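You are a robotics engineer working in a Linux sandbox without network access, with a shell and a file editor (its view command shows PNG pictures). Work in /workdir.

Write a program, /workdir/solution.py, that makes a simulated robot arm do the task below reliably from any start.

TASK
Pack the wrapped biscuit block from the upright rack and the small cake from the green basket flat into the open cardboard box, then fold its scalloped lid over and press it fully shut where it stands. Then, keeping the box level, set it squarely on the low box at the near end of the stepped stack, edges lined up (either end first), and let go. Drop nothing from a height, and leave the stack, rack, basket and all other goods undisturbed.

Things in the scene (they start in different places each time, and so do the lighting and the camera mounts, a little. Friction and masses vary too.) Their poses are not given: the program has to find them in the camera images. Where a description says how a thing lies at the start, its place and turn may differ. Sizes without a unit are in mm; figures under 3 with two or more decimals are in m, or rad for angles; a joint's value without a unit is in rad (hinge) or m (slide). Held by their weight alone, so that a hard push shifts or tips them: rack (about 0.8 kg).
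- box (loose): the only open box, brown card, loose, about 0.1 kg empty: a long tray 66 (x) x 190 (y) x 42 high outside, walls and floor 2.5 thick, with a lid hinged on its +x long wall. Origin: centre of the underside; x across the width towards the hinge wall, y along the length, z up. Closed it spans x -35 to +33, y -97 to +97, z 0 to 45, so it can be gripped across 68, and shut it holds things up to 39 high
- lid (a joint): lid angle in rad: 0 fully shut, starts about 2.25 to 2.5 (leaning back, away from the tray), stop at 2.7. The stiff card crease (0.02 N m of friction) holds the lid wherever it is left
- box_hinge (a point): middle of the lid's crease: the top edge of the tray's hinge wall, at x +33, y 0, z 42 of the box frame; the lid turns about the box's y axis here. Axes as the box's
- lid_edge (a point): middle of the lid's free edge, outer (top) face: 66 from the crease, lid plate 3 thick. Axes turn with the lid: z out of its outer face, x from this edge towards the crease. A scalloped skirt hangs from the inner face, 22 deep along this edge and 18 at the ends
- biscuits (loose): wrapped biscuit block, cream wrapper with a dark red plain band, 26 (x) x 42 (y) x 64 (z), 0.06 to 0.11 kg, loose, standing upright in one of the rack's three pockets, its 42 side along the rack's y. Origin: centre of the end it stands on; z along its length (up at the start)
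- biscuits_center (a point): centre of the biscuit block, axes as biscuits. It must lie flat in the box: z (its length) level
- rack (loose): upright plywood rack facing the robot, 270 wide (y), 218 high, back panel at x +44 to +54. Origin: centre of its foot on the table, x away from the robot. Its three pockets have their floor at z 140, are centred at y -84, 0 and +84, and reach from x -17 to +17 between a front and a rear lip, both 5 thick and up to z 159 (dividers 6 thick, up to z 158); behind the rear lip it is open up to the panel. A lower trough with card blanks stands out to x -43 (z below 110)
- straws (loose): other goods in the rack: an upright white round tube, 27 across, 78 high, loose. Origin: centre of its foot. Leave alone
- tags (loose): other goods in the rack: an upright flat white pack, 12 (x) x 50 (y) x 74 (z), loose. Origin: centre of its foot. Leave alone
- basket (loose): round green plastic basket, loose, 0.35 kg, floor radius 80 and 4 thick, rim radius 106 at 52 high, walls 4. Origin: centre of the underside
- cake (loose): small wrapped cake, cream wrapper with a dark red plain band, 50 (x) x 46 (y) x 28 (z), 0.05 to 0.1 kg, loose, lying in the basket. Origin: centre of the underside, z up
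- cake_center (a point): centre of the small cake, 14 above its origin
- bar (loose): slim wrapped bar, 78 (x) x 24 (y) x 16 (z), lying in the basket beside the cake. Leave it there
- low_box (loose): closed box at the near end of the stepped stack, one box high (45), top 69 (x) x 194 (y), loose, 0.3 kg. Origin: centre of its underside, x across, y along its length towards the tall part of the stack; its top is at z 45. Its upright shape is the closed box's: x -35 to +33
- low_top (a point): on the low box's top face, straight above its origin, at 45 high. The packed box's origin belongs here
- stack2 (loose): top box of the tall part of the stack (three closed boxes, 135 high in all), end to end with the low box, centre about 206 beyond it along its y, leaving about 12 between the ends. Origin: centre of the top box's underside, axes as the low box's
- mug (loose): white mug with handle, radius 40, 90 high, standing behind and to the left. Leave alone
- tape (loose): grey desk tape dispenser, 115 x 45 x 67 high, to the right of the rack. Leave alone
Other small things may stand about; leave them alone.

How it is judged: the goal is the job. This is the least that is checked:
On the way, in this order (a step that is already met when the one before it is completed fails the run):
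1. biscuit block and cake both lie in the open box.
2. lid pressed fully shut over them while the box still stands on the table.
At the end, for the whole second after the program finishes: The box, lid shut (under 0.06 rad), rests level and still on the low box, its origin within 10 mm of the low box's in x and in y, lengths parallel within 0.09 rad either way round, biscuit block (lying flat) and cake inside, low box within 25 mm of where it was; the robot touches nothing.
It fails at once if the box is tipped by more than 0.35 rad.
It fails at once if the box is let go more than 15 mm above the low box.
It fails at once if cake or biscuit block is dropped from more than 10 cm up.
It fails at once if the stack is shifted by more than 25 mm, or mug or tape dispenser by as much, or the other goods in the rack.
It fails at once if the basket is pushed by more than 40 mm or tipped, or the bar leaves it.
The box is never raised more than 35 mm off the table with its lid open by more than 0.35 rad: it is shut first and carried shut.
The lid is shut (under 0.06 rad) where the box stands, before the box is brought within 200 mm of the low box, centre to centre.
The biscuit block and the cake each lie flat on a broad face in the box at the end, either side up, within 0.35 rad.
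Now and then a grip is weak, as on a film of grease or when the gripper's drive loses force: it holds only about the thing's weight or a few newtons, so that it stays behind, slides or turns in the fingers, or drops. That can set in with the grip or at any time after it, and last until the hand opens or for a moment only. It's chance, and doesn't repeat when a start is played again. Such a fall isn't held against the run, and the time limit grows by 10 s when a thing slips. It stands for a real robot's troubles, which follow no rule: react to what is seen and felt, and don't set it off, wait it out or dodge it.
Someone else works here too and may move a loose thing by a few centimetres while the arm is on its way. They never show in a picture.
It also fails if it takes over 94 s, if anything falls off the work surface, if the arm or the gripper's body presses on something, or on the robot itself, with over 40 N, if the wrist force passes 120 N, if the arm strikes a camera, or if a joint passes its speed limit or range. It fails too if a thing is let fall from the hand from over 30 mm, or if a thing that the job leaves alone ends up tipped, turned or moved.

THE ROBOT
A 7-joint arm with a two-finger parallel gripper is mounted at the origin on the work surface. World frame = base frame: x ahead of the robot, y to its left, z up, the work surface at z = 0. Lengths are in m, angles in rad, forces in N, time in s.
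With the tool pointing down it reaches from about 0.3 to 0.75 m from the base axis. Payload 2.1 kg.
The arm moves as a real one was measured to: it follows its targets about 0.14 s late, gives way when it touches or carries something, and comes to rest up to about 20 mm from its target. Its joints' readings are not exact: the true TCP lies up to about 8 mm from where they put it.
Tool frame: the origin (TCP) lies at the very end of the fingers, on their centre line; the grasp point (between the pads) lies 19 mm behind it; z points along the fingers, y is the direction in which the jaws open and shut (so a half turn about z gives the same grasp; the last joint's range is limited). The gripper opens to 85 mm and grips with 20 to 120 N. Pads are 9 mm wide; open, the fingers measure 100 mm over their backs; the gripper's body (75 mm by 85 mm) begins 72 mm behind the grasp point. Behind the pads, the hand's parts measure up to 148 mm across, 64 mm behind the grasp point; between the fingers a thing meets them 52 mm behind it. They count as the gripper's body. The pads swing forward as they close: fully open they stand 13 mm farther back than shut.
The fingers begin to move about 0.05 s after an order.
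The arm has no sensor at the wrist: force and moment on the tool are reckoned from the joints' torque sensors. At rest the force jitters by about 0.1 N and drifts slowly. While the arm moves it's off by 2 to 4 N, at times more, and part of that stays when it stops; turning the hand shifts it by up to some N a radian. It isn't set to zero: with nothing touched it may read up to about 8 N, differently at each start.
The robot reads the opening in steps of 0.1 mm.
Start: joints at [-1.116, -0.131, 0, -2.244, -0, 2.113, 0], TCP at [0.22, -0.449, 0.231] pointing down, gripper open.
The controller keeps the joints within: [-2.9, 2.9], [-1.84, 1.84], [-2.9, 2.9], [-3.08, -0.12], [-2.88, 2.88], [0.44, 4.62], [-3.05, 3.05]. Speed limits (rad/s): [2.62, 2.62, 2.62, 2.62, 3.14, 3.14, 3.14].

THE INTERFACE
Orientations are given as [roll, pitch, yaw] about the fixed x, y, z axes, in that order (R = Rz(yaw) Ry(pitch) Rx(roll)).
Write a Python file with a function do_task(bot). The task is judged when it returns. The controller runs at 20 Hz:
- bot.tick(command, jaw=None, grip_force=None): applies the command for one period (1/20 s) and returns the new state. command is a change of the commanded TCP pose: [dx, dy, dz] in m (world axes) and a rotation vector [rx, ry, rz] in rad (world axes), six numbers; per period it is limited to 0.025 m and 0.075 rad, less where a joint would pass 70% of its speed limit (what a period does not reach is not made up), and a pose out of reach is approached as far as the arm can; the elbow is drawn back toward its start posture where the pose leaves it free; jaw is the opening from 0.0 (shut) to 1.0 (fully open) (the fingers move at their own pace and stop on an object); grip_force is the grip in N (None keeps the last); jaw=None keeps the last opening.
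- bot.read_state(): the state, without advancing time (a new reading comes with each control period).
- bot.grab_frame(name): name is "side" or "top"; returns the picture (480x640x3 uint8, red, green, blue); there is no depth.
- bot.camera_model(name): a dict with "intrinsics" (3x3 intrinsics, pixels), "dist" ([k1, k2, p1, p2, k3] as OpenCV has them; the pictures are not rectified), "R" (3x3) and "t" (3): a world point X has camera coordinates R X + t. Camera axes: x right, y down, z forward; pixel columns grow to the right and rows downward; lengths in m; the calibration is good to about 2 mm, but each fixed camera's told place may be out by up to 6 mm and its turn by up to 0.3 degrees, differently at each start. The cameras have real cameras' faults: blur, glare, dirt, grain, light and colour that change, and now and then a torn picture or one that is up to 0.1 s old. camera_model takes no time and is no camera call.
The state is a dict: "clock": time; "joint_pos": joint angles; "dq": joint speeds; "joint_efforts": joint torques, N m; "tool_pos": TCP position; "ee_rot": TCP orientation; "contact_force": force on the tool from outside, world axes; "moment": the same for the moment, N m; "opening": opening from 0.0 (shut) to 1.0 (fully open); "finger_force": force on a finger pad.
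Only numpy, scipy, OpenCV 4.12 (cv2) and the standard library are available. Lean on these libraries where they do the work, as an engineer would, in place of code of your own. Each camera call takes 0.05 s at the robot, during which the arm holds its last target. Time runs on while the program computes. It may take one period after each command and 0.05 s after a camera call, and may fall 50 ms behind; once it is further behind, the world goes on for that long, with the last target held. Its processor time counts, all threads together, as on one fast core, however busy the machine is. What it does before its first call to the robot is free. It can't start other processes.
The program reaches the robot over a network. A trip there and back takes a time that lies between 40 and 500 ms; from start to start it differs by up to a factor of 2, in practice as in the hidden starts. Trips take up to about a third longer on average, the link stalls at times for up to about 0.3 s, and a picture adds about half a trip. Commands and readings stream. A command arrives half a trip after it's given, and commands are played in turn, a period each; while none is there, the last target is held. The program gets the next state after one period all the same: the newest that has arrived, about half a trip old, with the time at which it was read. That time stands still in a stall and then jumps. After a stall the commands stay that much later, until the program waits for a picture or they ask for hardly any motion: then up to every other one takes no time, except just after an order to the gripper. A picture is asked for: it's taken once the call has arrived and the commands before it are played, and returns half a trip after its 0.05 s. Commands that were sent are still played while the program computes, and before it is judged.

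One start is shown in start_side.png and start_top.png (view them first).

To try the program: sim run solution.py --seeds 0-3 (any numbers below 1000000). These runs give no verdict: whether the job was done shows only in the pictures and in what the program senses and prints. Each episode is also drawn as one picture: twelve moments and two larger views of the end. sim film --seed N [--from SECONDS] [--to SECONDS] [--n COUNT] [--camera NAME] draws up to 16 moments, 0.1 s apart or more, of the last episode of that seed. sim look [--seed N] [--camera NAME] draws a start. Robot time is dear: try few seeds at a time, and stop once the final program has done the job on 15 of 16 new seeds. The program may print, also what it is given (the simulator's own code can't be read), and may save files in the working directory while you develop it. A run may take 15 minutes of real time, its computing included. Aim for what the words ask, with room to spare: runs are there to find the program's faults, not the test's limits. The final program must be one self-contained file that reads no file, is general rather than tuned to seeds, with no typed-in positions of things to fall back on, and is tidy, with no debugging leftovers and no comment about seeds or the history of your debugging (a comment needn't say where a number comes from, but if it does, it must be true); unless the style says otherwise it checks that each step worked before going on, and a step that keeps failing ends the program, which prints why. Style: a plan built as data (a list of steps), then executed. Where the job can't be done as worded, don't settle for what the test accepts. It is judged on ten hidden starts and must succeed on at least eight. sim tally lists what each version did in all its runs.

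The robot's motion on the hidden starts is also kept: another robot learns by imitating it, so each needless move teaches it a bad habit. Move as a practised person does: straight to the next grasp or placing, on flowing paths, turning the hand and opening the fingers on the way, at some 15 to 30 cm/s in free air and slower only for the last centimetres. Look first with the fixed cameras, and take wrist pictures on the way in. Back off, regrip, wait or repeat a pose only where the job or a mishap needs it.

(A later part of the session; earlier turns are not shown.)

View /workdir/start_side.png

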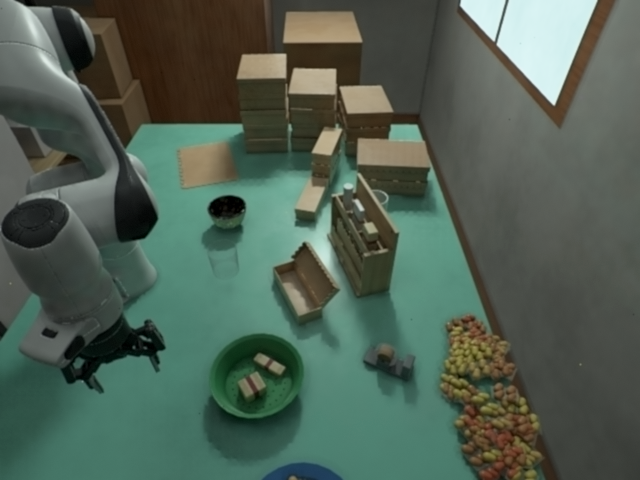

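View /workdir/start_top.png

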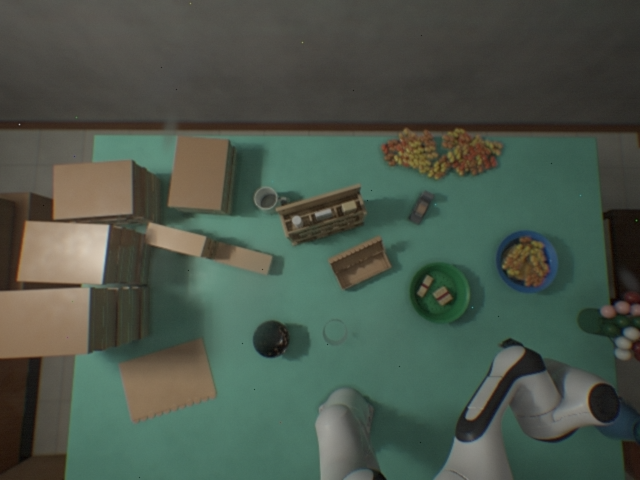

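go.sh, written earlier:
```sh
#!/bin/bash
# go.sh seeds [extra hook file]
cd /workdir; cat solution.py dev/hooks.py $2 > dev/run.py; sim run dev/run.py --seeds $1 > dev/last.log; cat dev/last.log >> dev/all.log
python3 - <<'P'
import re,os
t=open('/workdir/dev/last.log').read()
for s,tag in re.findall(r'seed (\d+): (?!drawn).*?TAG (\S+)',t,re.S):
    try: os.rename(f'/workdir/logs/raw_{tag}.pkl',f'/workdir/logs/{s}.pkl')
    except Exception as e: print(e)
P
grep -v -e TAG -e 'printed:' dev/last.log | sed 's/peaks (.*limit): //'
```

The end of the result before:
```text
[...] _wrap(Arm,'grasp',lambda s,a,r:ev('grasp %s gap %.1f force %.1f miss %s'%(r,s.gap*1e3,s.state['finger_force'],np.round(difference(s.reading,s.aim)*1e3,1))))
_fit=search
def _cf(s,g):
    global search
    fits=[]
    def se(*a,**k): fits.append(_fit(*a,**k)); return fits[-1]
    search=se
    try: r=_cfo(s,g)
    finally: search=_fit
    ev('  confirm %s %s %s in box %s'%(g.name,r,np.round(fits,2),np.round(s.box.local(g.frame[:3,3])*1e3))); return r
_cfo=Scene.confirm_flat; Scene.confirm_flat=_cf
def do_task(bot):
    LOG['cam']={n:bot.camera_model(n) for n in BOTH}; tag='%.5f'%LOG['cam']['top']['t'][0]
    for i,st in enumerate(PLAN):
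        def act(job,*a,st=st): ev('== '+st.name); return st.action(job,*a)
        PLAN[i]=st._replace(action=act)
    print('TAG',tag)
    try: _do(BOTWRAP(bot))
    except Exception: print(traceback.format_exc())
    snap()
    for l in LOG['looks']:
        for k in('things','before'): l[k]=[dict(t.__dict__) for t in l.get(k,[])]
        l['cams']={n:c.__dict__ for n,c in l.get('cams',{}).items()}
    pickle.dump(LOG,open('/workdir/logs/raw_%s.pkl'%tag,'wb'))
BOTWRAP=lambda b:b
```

```bash
cd /workdir/dev && export OMP_NUM_THREADS=1 OPENBLAS_NUM_THREADS=1 && cat inj.py inj2.py i1.py; ./go.sh 103; python3 show.py 103
```

```text

class Inj:
    """dev only: opens the jaws for a moment when a trigger holds"""
    def __init__(s,b): s.b=b; s.n=0; s.done=set(); s.t0=None
    def __getattr__(s,k): return getattr(s.b,k)
    def tick(s,c,jaw=None,grip_force=None):
        job=J['job']; h=job.scene.held; arm=job.arm
        if h is None: s.p0=None
        elif s.p0 is None: s.p0=arm.reading[:3,3].copy()
        if h is not None and arm.held_gap:
            d=arm.reading[:3,3]-s.p0
            for i,(name,f) in enumerate(FAULTS):
                if i not in s.done and name==h.name:
                    if f(d,job): s.done.add(i); s.n=4; s.g=arm.gap+.006; ev('INJECT %s at %s'%(name,np.round(arm.pose[:3,3],3)))
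                    break
        if s.n: s.n-=1; jaw=min(1,s.g/.085)
        return s.b.tick(c,jaw=jaw,grip_force=grip_force)
BOTWRAP=Inj
hz=lambda d:np.linalg.norm(d[:2])

class Inj:
    """dev only: slackens the jaws for some ticks when a trigger holds"""
    def __init__(s,b): s.b=b; s.n=0; s.done=set(); s.p0=None
    def __getattr__(s,k): return getattr(s.b,k)
    def tick(s,c,jaw=None,grip_force=None):
        job=J['job']; h=job.scene.held; arm=job.arm
        if h is None: s.p0=None
        elif s.p0 is None: s.p0=arm.aim[:3,3].copy()
        if h is not None and arm.held_gap:
            d=arm.aim[:3,3]-s.p0
            for i,(name,f,n,slack) in enumerate(FAULTS):
                if i not in s.done and name==h.name:
                    if f(d,job) and not s.n: s.done.add(i); s.n=n; s.g=arm.gap+slack; ev('INJECT %s at %s'%(name,np.round(arm.pose[:3,3],3)))
                    break
        if jaw>0: s.n=0
        if s.n: s.n-=1; jaw=min(1,s.g/.085)
        return s.b.tick(c,jaw=jaw,grip_force=grip_force)
BOTWRAP=Inj
hz=lambda d:np.linalg.norm(d[:2])

class Inj:
    """dev only: slackens the jaws for some ticks when a trigger holds"""
    def __init__(s,b): s.b=b; s.n=0; s.done=set(); s.p0=None
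    def __getattr__(s,k): return getattr(s.b,k)
    def tick(s,c,jaw=None,grip_force=None):
        job=J['job']; h=job.scene.held; arm=job.arm
        if h is None: s.p0=None
        elif s.p0 is None: s.p0=arm.aim[:3,3].copy()
        if h is not None and arm.held_gap:
            d=arm.aim[:3,3]-s.p0
            for i,(name,f,n,slack) in enumerate(FAULTS):
                if i not in s.done and name==h.name:
                    if f(d,job) and not s.n: s.done.add(i); s.n=n; s.g=arm.gap+slack; ev('INJECT %s at %s'%(name,np.round(arm.pose[:3,3],3)))
                    break
        if jaw>0: s.n=0
        if s.n: s.n-=1; jaw=min(1,s.g/.085)
        return s.b.tick(c,jaw=jaw,grip_force=grip_force)
BOTWRAP=Inj
hz=lambda d:np.linalg.norm(d[:2])
FAULTS=[('biscuit block',lambda d,j:hz(d)>.09,2,.0019),('box',lambda d,j:d[2]>.015,200,.0017),('box',lambda d,j:hz(d)>.1,2,.0017)]
seed 103: ran (30.1 s, 0.87 s of it while the program computed)
  {'wrist_N': 11.61, 'joint_speed': 0.6}; upsets: ['box was moved 18 mm at 5.7 s']
    done: the shut box is off the low box by +1.5 mm across, -1.2 mm along and -0.014 rad
seed 103 drawn, picture: /workdir/pics/film_49_103.png
1 run
seed 103
  0.0 == survey
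  0.3 hand err [-6.7  3.9  2.6] miss [-0.   0.  -0.1] dq 0.003
  0.3 == pick cake
  3.1 hand err [-7.5  3.7  2.2] miss [ 0.4  0.1 -0.9] dq 0.051
  3.1   bar fit 4.00 moved [ 0.1 -0.2] [-0.001]
  3.1   cake fit 3.28 moved [-0.2 -0. ] [0.009]
  4.7 grasp None gap 48.2 force 42.4 miss [ 1.6 -0.4  0.3 -1.4 -2.   0.4]
  4.7 == pack cake
  7.1 hand err [-6.1  1.8  1.9] miss [ 0.3  2.4 -4.7] dq 0.011
  7.1   box fit 0.20 moved [  0.6 -17.6] [-0.003 -0.   ] lid 2.50
  8.6 lower -> 0.4 miss [ 0.4 -0.6  0.4 -1.5  0.1  1.2] push [-3.3  0.6  5.1]
  8.8 == pick biscuits
 10.7 hand err [-6.3  0.7  0.9] miss [-0.3  0.5 -3.2] dq 0.012
 10.7   rack fit 2.12 moved [ 0.1 -0.1] [-0.001]
 10.7   biscuit block fit 1.69 moved [0.1 1.9] [-0.023]
 12.3 grasp None gap 40.2 force 42.1 miss [ 1.4 -0.4  0.8 -1.7 -2.5  1.5]
 12.3 == pack biscuits
 15.7 hand err [-5.3  1.4  1.2] miss [ 0.  -0.3  0.1] dq 0.013
 15.7   box fit 0.85 moved [-0.8 -1.4] [0.007 0.   ] lid 2.50
 17.1 lower -> 1.9 miss [-0.1  2.2  1.9 -1.9  2.3  2.5] push [-1.7 -0.2  4.6]
 17.3 == go to the lid
 18.7 hand err [-5.5  0.6  0.6] miss [  1.8   1.9 -11.5] dq 0.093
 18.7   box fit 0.40 moved [ 0.  -1.3] [0.002 0.   ] lid 2.50
 18.7 == check packing
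 18.7   confirm cake True [ 0.8  -0.52  0.4  -0.34  1.09] in box [  2. -38.   2.]
 18.7   confirm biscuit block True [ 1.15 -0.52 -0.18 -0.5   1.79] in box [-1. 48.  2.]
 18.7 == shut lid
 21.5 lower -> 2.2 miss [0.3 0.2 2.2 0.3 1.9 1.7] push [-8.4  0.1 12.1]
 21.5 == pick box
 22.6 hand err [-5.6  1.4  1.1] miss [-0.3  0.1 -3.8] dq 0.005
 22.6   box fit 0.94 moved [1.7 4.5] [-0.012  0.   ] lid 0.00
 22.6   low box fit 3.42 moved [ 0.1 -0.4] [-0.]
 24.0 grasp None gap 66.8 force 49.5 miss [ 1.3 -0.   0.6 -0.2  0.1  1.1]
 24.0 == stack box
 26.1 hand err [-4.   0.8  1. ] miss [ 0.6 -1.7 -4.2] dq 0.013
 27.3 lower -> 0.5 miss [ 0.5 -0.4  0.5 -0.4  1.7  0.3] push [-2.9 -3.7  8.2]
 27.6 == check stack
 28.7 hand err [-3.5  0.5  0.7] miss [-0.2 -0.4  1.4] dq 0.006
 28.7   box fit 2.65 moved [ 1.6 -1. ] [-0.014  0.   ] lid 0.00
```

```bash
cd /workdir/dev && export OMP_NUM_THREADS=1 OPENBLAS_NUM_THREADS=1 && cp ../solution.py v5.py && (cat inj.py; echo "FAULTS=[('biscuit block',lambda d,j:hz(d)>.075)]") > i2.py && ./go.sh 30-31 dev/i2.py; python3 show.py 30 31 | grep -v "box fit\|block fit" 
```

```text
seed 30: ran (44.35 s, 1.62 s of it while the program computed)
  {'wrist_N': 14.31, 'joint_speed': 0.51}
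    13.2 s, pack biscuits: it slipped out of the fingers
    21.5 s, pack biscuits: it stood on a narrow side, and had to be laid flat on the table first
    done: the shut box is off the low box by +2.4 mm across, -2.0 mm along and +0.000 rad
seed 31: ran (40.99 s, 1.6 s of it while the program computed)
  {'wrist_N': 12.48, 'joint_speed': 0.39}; upsets: ['box was moved 18 mm at 5.3 s']
    14.2 s, pack biscuits: it slipped out of the fingers
    done: the shut box is off the low box by +2.0 mm across, -1.2 mm along and +0.008 rad
seed 30 drawn, picture: /workdir/pics/film_51_30.png
seed 31 drawn, picture: /workdir/pics/film_51_31.png
2 run
seed 30
  0.0 == survey
  0.4 hand err [-3.9 -2.1  1. ] miss [-0.  0. -0.] dq 0.002
  0.4 == pick cake
  3.0 hand err [-6.5 -3.8 -0.9] miss [ 1.7  1.6 -1.3] dq 0.035
  3.0   bar fit 3.74 moved [-0.3 -0.2] [-0.004]
  3.0   cake fit 1.55 moved [-0.1  1.1] [-0.009]
  4.5 grasp None gap 48.1 force 42.1 miss [  2.    0.3   1.7   4.   -5.8 -10.2]
  4.5 == pack cake
  6.7 hand err [-4.4 -3.4 -0.3] miss [-1.  -1.3 -1. ] dq 0.015
  8.0 lower -> 0.9 miss [-0.1  0.4  0.9  1.3  0.5  1. ] push [-6.8  3.8 21.6]
  8.2 == pick biscuits
 10.3 hand err [-4.6 -4.2 -1.1] miss [ 0.1 -0.2 -4.6] dq 0.033
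 10.3   rack fit 1.63 moved [-0.  0.] [0.]
 11.8 grasp None gap 40.0 force 42.0 miss [ 1.3  0.   0.7 -1.5 -2.4  1.7]
 11.8 == pack biscuits
 12.8 INJECT biscuit block at [ 0.594 -0.008  0.211]
 13.5 == pick biscuits
 14.5 hand err [-3.1 -4.3 -1.1] miss [ 0.5 -0.6 -1.2] dq 0.007
 16.3 hand err [-6.  -4.7 -1.3] miss [ 2.6 -2.1  2.7] dq 0.023
 17.7 grasp None gap 61.6 force 46.4 miss [ 1.6  0.1  1.3  1.  -3.8  0. ]
 17.7 == pack biscuits
 21.2 lower -> 20.4 miss [ 1.  -1.4 20.4  3.5 -1.8 -2.6] push [0.6 0.4 8.6]
 21.5 == pick biscuits
 22.6 hand err [-3.6 -3.3 -0.9] miss [-2.  -5.9  3.2] dq 0.010
 24.2 hand err [-4.1 -2.5 -1. ] miss [-0.3  3.9 -0.2] dq 0.105
 25.7 grasp None gap 61.7 force 43.8 miss [ 1.5  1.3  0.9 -1.2 -1.8  2.2]
 25.7 == pack biscuits
 28.2 hand err [-4.  -3.5 -0.9] miss [-0.7 -0.5 -1.8] dq 0.021
 29.6 lower -> 3.8 miss [ 0.2 -1.4  3.8 -0.6  0.9 -0.4] push [-2.7 -1.1  5.7]
 29.8 == go to the lid
 32.1 hand err [-4.2 -4.2 -1.4] miss [ 0.3  0.8 -1.4] dq 0.074
 32.1 == check packing
 32.1   confirm cake True [ 1.28 -0.5   0.79 -0.18  1.95] in box [ -6. -41.   2.]
 32.1   confirm biscuit block True [ 1.28 -0.    0.04  0.09  2.19] in box [ 3. 38.  2.]
 32.1 == shut lid
 35.0 lower -> 0.1 miss [ 0.4 -0.9  0.1 -0.3  2.2  0.9] push [-8.5  0.8 14.1]
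 35.0 == pick box
 36.0 hand err [-4.4 -3.8 -1.2] miss [-0.4  1.2 -3.6] dq 0.002
 37.5 grasp None gap 66.8 force 49.4 miss [ 1.1  0.2  1.2 -0.3  0.6  1.5]
 37.5 == stack box
 40.4 hand err [-0.9 -6.1 -2.3] miss [-2.5 -0.1 -1.3] dq 0.021
 41.6 lower -> 0.8 miss [ 1.4 -1.7  0.8 -4.4 -2.2  2.3] push [-1.3 -1.9 10.1]
 41.9 == check stack
 42.9 hand err [-0.8 -6.6 -2.2] miss [-0.5 -0.9  1.4] dq 0.016
seed 31
  0.0 == survey
  0.4 hand err [-4.8 -1.6  1.4] miss [-0.  0. -0.] dq 0.002
  0.4 == pick cake
  2.5 hand err [-7.3 -2.6  0.4] miss [ 1.4  0.3 -2.4] dq 0.046
  2.5   bar fit 1.40 moved [-0.5  0. ] [0.029]
  2.5   cake fit 2.36 moved [-0.3  0.2] [0.016]
  4.2 grasp None gap 48.1 force 43.5 miss [ 0.5 -1.4 -0.2 -3.8  0.3  7.3]
  4.2 == pack cake
  6.4 hand err [-4.4 -3.1  1. ] miss [-1.2 -1.  -1.2] dq 0.003
  7.9 lower -> 0.1 miss [ 0.   0.5  0.1 -1.3  0.8  2.3] push [-2.3  0.4  9.9]
  8.1 == pick biscuits
 10.7 hand err [-2.9 -4.3  0.5] miss [-2.5 -2.6  2.4] dq 0.014
 10.7   rack fit 0.88 moved [0.3 0.1] [-0.001]
 12.3 grasp None gap 40.3 force 41.4 miss [ 1.8  0.6 -0.5 -1.8 -2.9  2.6]
 12.3 == pack biscuits
 13.6 INJECT biscuit block at [0.583 0.073 0.197]
 14.8 == pick biscuits
 16.0 hand err [-2.3 -5.   1.2] miss [-0.  -1.3 -0.3] dq 0.002
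 17.8 hand err [-2.4 -2.8  0.4] miss [-0.9  2.7 -2.8] dq 0.008
 19.8 hand err [-2.8 -4.   1.4] miss [-0.2  1.8 -4. ] dq 0.049
 21.4 grasp None gap 61.9 force 45.5 miss [ 1.3  0.1 -0.9  1.8 -1.7  0.2]
 21.4 == pack biscuits
 24.4 hand err [-3.2 -3.9  1.2] miss [ 0.4 -2.  -3. ] dq 0.015
 25.9 lower -> 1.3 miss [ 0.1 -0.2  1.3  0.6  0.5  0.2] push [-1.4  0.   6.5]
 26.1 == go to the lid
 28.5 hand err [-3.5 -4.8  0.8] miss [ 0.8  0.6 -1.6] dq 0.055
 28.5 == check packing
 28.5   confirm cake True [-0.45 -1.14 -0.99 -1.46  0.07] in box [ -3. -41.   2.]
 28.5   confirm biscuit block True [-0.18 -1.23 -1.15 -1.18  1.08] in box [ 0. 38.  2.]
 28.5 == shut lid
 31.2 lower -> 2.6 miss [-2.1 -0.5  2.6  1.8  3.5 -2.2] push [-7.   1.3 15.6]
 31.2 == pick box
 32.3 hand err [-3.7 -4.5  0.7] miss [-0.5  1.9 -4.9] dq 0.002
 33.8 grasp None gap 66.8 force 49.6 miss [ 1.8 -0.3  0.6  0.9 -1.5  1. ]
 33.8 == stack box
 36.8 hand err [ 0.7 -4.5  0.6] miss [-1.9 -0.8 -1.6] dq 0.015
 38.1 lower -> 0.8 miss [ 1.1 -2.4  0.8 -7.3 -5.5  5.5] push [-3.5 -2.5  8.3]
 38.4 == check stack
 39.6 hand err [ 1.6 -5.7  0.8] miss [-0.7  0.1  3.1] dq 0.005
```

View /workdir/pics/film_51_30.png

```bash
cd /workdir/dev && export OMP_NUM_THREADS=1 OPENBLAS_NUM_THREADS=1 && cat film.py; python3 show.py 30 | sed -n 15,75p; sim tally | tail -4
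```

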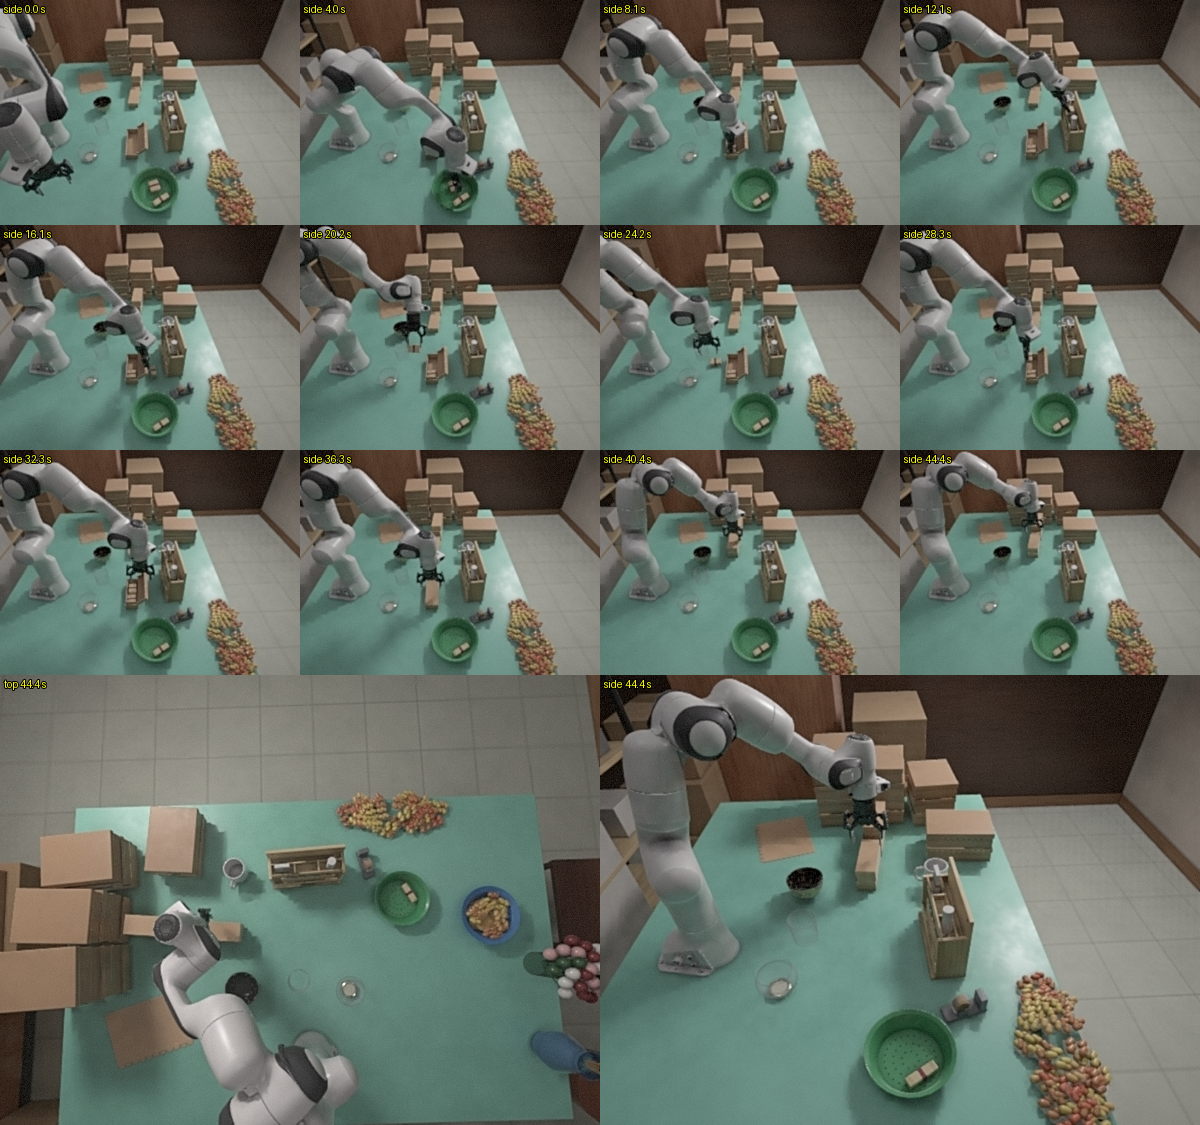

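```text
# film.py seed cam x y w h t0 t1 n  (crop given in 640x480 pixels)
import sys,subprocess,cv2,numpy as np
seed,cam,x,y,w,h,t0,t1,n=sys.argv[1],sys.argv[2],*map(float,sys.argv[3:10]); A=[]; ts=np.linspace(t0,t1,int(n))
for i in range(0,len(ts),4):
    o=subprocess.run(['sim','film','--seed',seed,'--from',str(ts[i]),'--to',str(ts[i+3]),'--n','4','--camera',cam],capture_output=True,text=True); im=cv2.imread(o.stdout.split()[-1]); k=600/640
    for j in range(4):
        f=im[450*(j//2):,600*(j%2):]
        if f.size==0: continue
        c=cv2.resize(f[int(y*k):int((y+h)*k),int(x*k):int((x+w)*k)],(480,int(480*h/w)),interpolation=cv2.INTER_CUBIC); cv2.putText(c,'%.2f'%ts[i+j],(3,18),0,.6,(0,255,255),2); A.append(c)
while len(A)%4: A.append(A[0]*0)
cv2.imwrite('/workdir/pics/f.png',np.vstack([np.hstack(A[i:i+4]) for i in range(0,len(A),4)]))
 10.3   rack fit 1.63 moved [-0.  0.] [0.]
 10.3   biscuit block fit 2.62 moved [0.3 0.6] [0.005]
 11.8 grasp None gap 40.0 force 42.0 miss [ 1.3  0.   0.7 -1.5 -2.4  1.7]
 11.8 == pack biscuits
 12.8 INJECT biscuit block at [ 0.594 -0.008  0.211]
 13.5 == pick biscuits
 14.5 hand err [-3.1 -4.3 -1.1] miss [ 0.5 -0.6 -1.2] dq 0.007
 14.5   box fit 2.11 moved [-0.2 -0.9] [-0.  0.] lid 2.48
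 14.5   biscuit block fit -0.86 moved [5.9 2. ] [-0.319] in box [-11.  -6.   2.]
 14.5   biscuit block fit -0.75 moved [-0.1 -2.3] [0.036] in box [-11.  -5.   2.]
 14.5   biscuit block fit 3.13 moved [-0.8 -0.4] [-0.017]
 14.5   biscuit block fit 3.18 moved [-0.9 -0.7] [-0.376]
 14.5   biscuit block fit -0.87 moved [ 0.9 -6. ] [-0.272]
 14.5   biscuit block fit 0.08 moved [-1.7 -8.7] [0.119]
 14.5   biscuit block fit -1.23 moved [-2.  -3.3] [-0.077] in box [-7. 42. 36.]
 14.5   biscuit block fit -1.02 moved [2.5 1.2] [-0.002] in box [-2. 47. 36.]
 14.5   biscuit block fit -1.84 moved [-4.   4.2] [-0.184]
 16.3 hand err [-6.  -4.7 -1.3] miss [ 2.6 -2.1  2.7] dq 0.023
 17.7 grasp None gap 61.6 force 46.4 miss [ 1.6  0.1  1.3  1.  -3.8  0. ]
 17.7 == pack biscuits
 21.2 lower -> 20.4 miss [ 1.  -1.4 20.4  3.5 -1.8 -2.6] push [0.6 0.4 8.6]
 21.5 == pick biscuits
 22.6 hand err [-3.6 -3.3 -0.9] miss [-2.  -5.9  3.2] dq 0.010
 22.6   box fit 3.62 moved [0.1 0.8] [-0.001  0.   ] lid 2.48
 22.6   biscuit block fit 3.48 moved [ 0.2 -3. ] [0.096]
 22.6   biscuit block fit 3.46 moved [ 0.2 -3.1] [-0.289]
 22.6   biscuit block fit 1.85 moved [ 2.  -4.6] [0.124]
 22.6   biscuit block fit 1.85 moved [ 1.9 -4.6] [-0.262]
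 22.6   biscuit block fit -1.17 moved [-7.1  5. ] [-0.096]
 22.6   biscuit block fit -0.06 moved [3.5 0.9] [-0.144]
 22.6   biscuit block fit 1.18 moved [ 3.2 -3.5] [0.115]
 22.6   biscuit block fit 1.07 moved [ 1.9 -0.6] [-0.255]
 22.6   biscuit block fit -1.88 moved [-5.   4.4] [-0.17]
 24.2 hand err [-4.1 -2.5 -1. ] miss [-0.3  3.9 -0.2] dq 0.105
 25.7 grasp None gap 61.7 force 43.8 miss [ 1.5  1.3  0.9 -1.2 -1.8  2.2]
 25.7 == pack biscuits
 28.2 hand err [-4.  -3.5 -0.9] miss [-0.7 -0.5 -1.8] dq 0.021
 28.2   box fit 2.24 moved [-0.1 -0.4] [0.002 0.   ] lid 2.48
 29.6 lower -> 3.8 miss [ 0.2 -1.4  3.8 -0.6  0.9 -0.4] push [-2.7 -1.1  5.7]
 29.8 == go to the lid
 32.1 hand err [-4.2 -4.2 -1.4] miss [ 0.3  0.8 -1.4] dq 0.074
 32.1   box fit 1.37 moved [-0.2 -0.2] [0. 0.] lid 2.48
 32.1 == check packing
 32.1   confirm cake True [ 1.28 -0.5   0.79 -0.18  1.95] in box [ -6. -41.   2.]
 32.1   confirm biscuit block True [ 1.28 -0.    0.04  0.09  2.19] in box [ 3. 38.  2.]
 32.1 == shut lid
 35.0 lower -> 0.1 miss [ 0.4 -0.9  0.1 -0.3  2.2  0.9] push [-8.5  0.8 14.1]
 35.0 == pick box
 36.0 hand err [-4.4 -3.8 -1.2] miss [-0.4  1.2 -3.6] dq 0.002
 36.0   box fit 1.97 moved [2.2 1.7] [-0.012  0.   ] lid 0.00
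 36.0   low box fit 2.68 moved [0.2 0.5] [0.006]
 37.5 grasp None gap 66.8 force 49.4 miss [ 1.1  0.2  1.2 -0.3  0.6  1.5]
 37.5 == stack box
 40.4 hand err [-0.9 -6.1 -2.3] miss [-2.5 -0.1 -1.3] dq 0.021
 41.6 lower -> 0.8 miss [ 1.4 -1.7  0.8 -4.4 -2.2  2.3] push [-1.3 -1.9 10.1]
 41.9 == check stack
 42.9 hand err [-0.8 -6.6 -2.2] miss [-0.5 -0.9  1.4] dq 0.016
 42.9   box fit 1.94 moved [ 2.2 -2.2] [0. 0.] lid 0.00
version 17, dev/run.py: 1 runs, on seeds 103; peak wrist force 18 N, highest fall 0 mm, largest shift of a thing to be left alone 0 mm
version 18, dev/run.py: 1 runs, on seeds 103; peak wrist force 12 N, highest fall 0 mm, largest shift of a thing to be left alone 0 mm
version 19, dev/run.py: 2 runs, on seeds 30-31; peak wrist force 14 N, highest fall 133 mm, largest shift of a thing to be left alone 3 mm
The program as it stands hasn't run.
```

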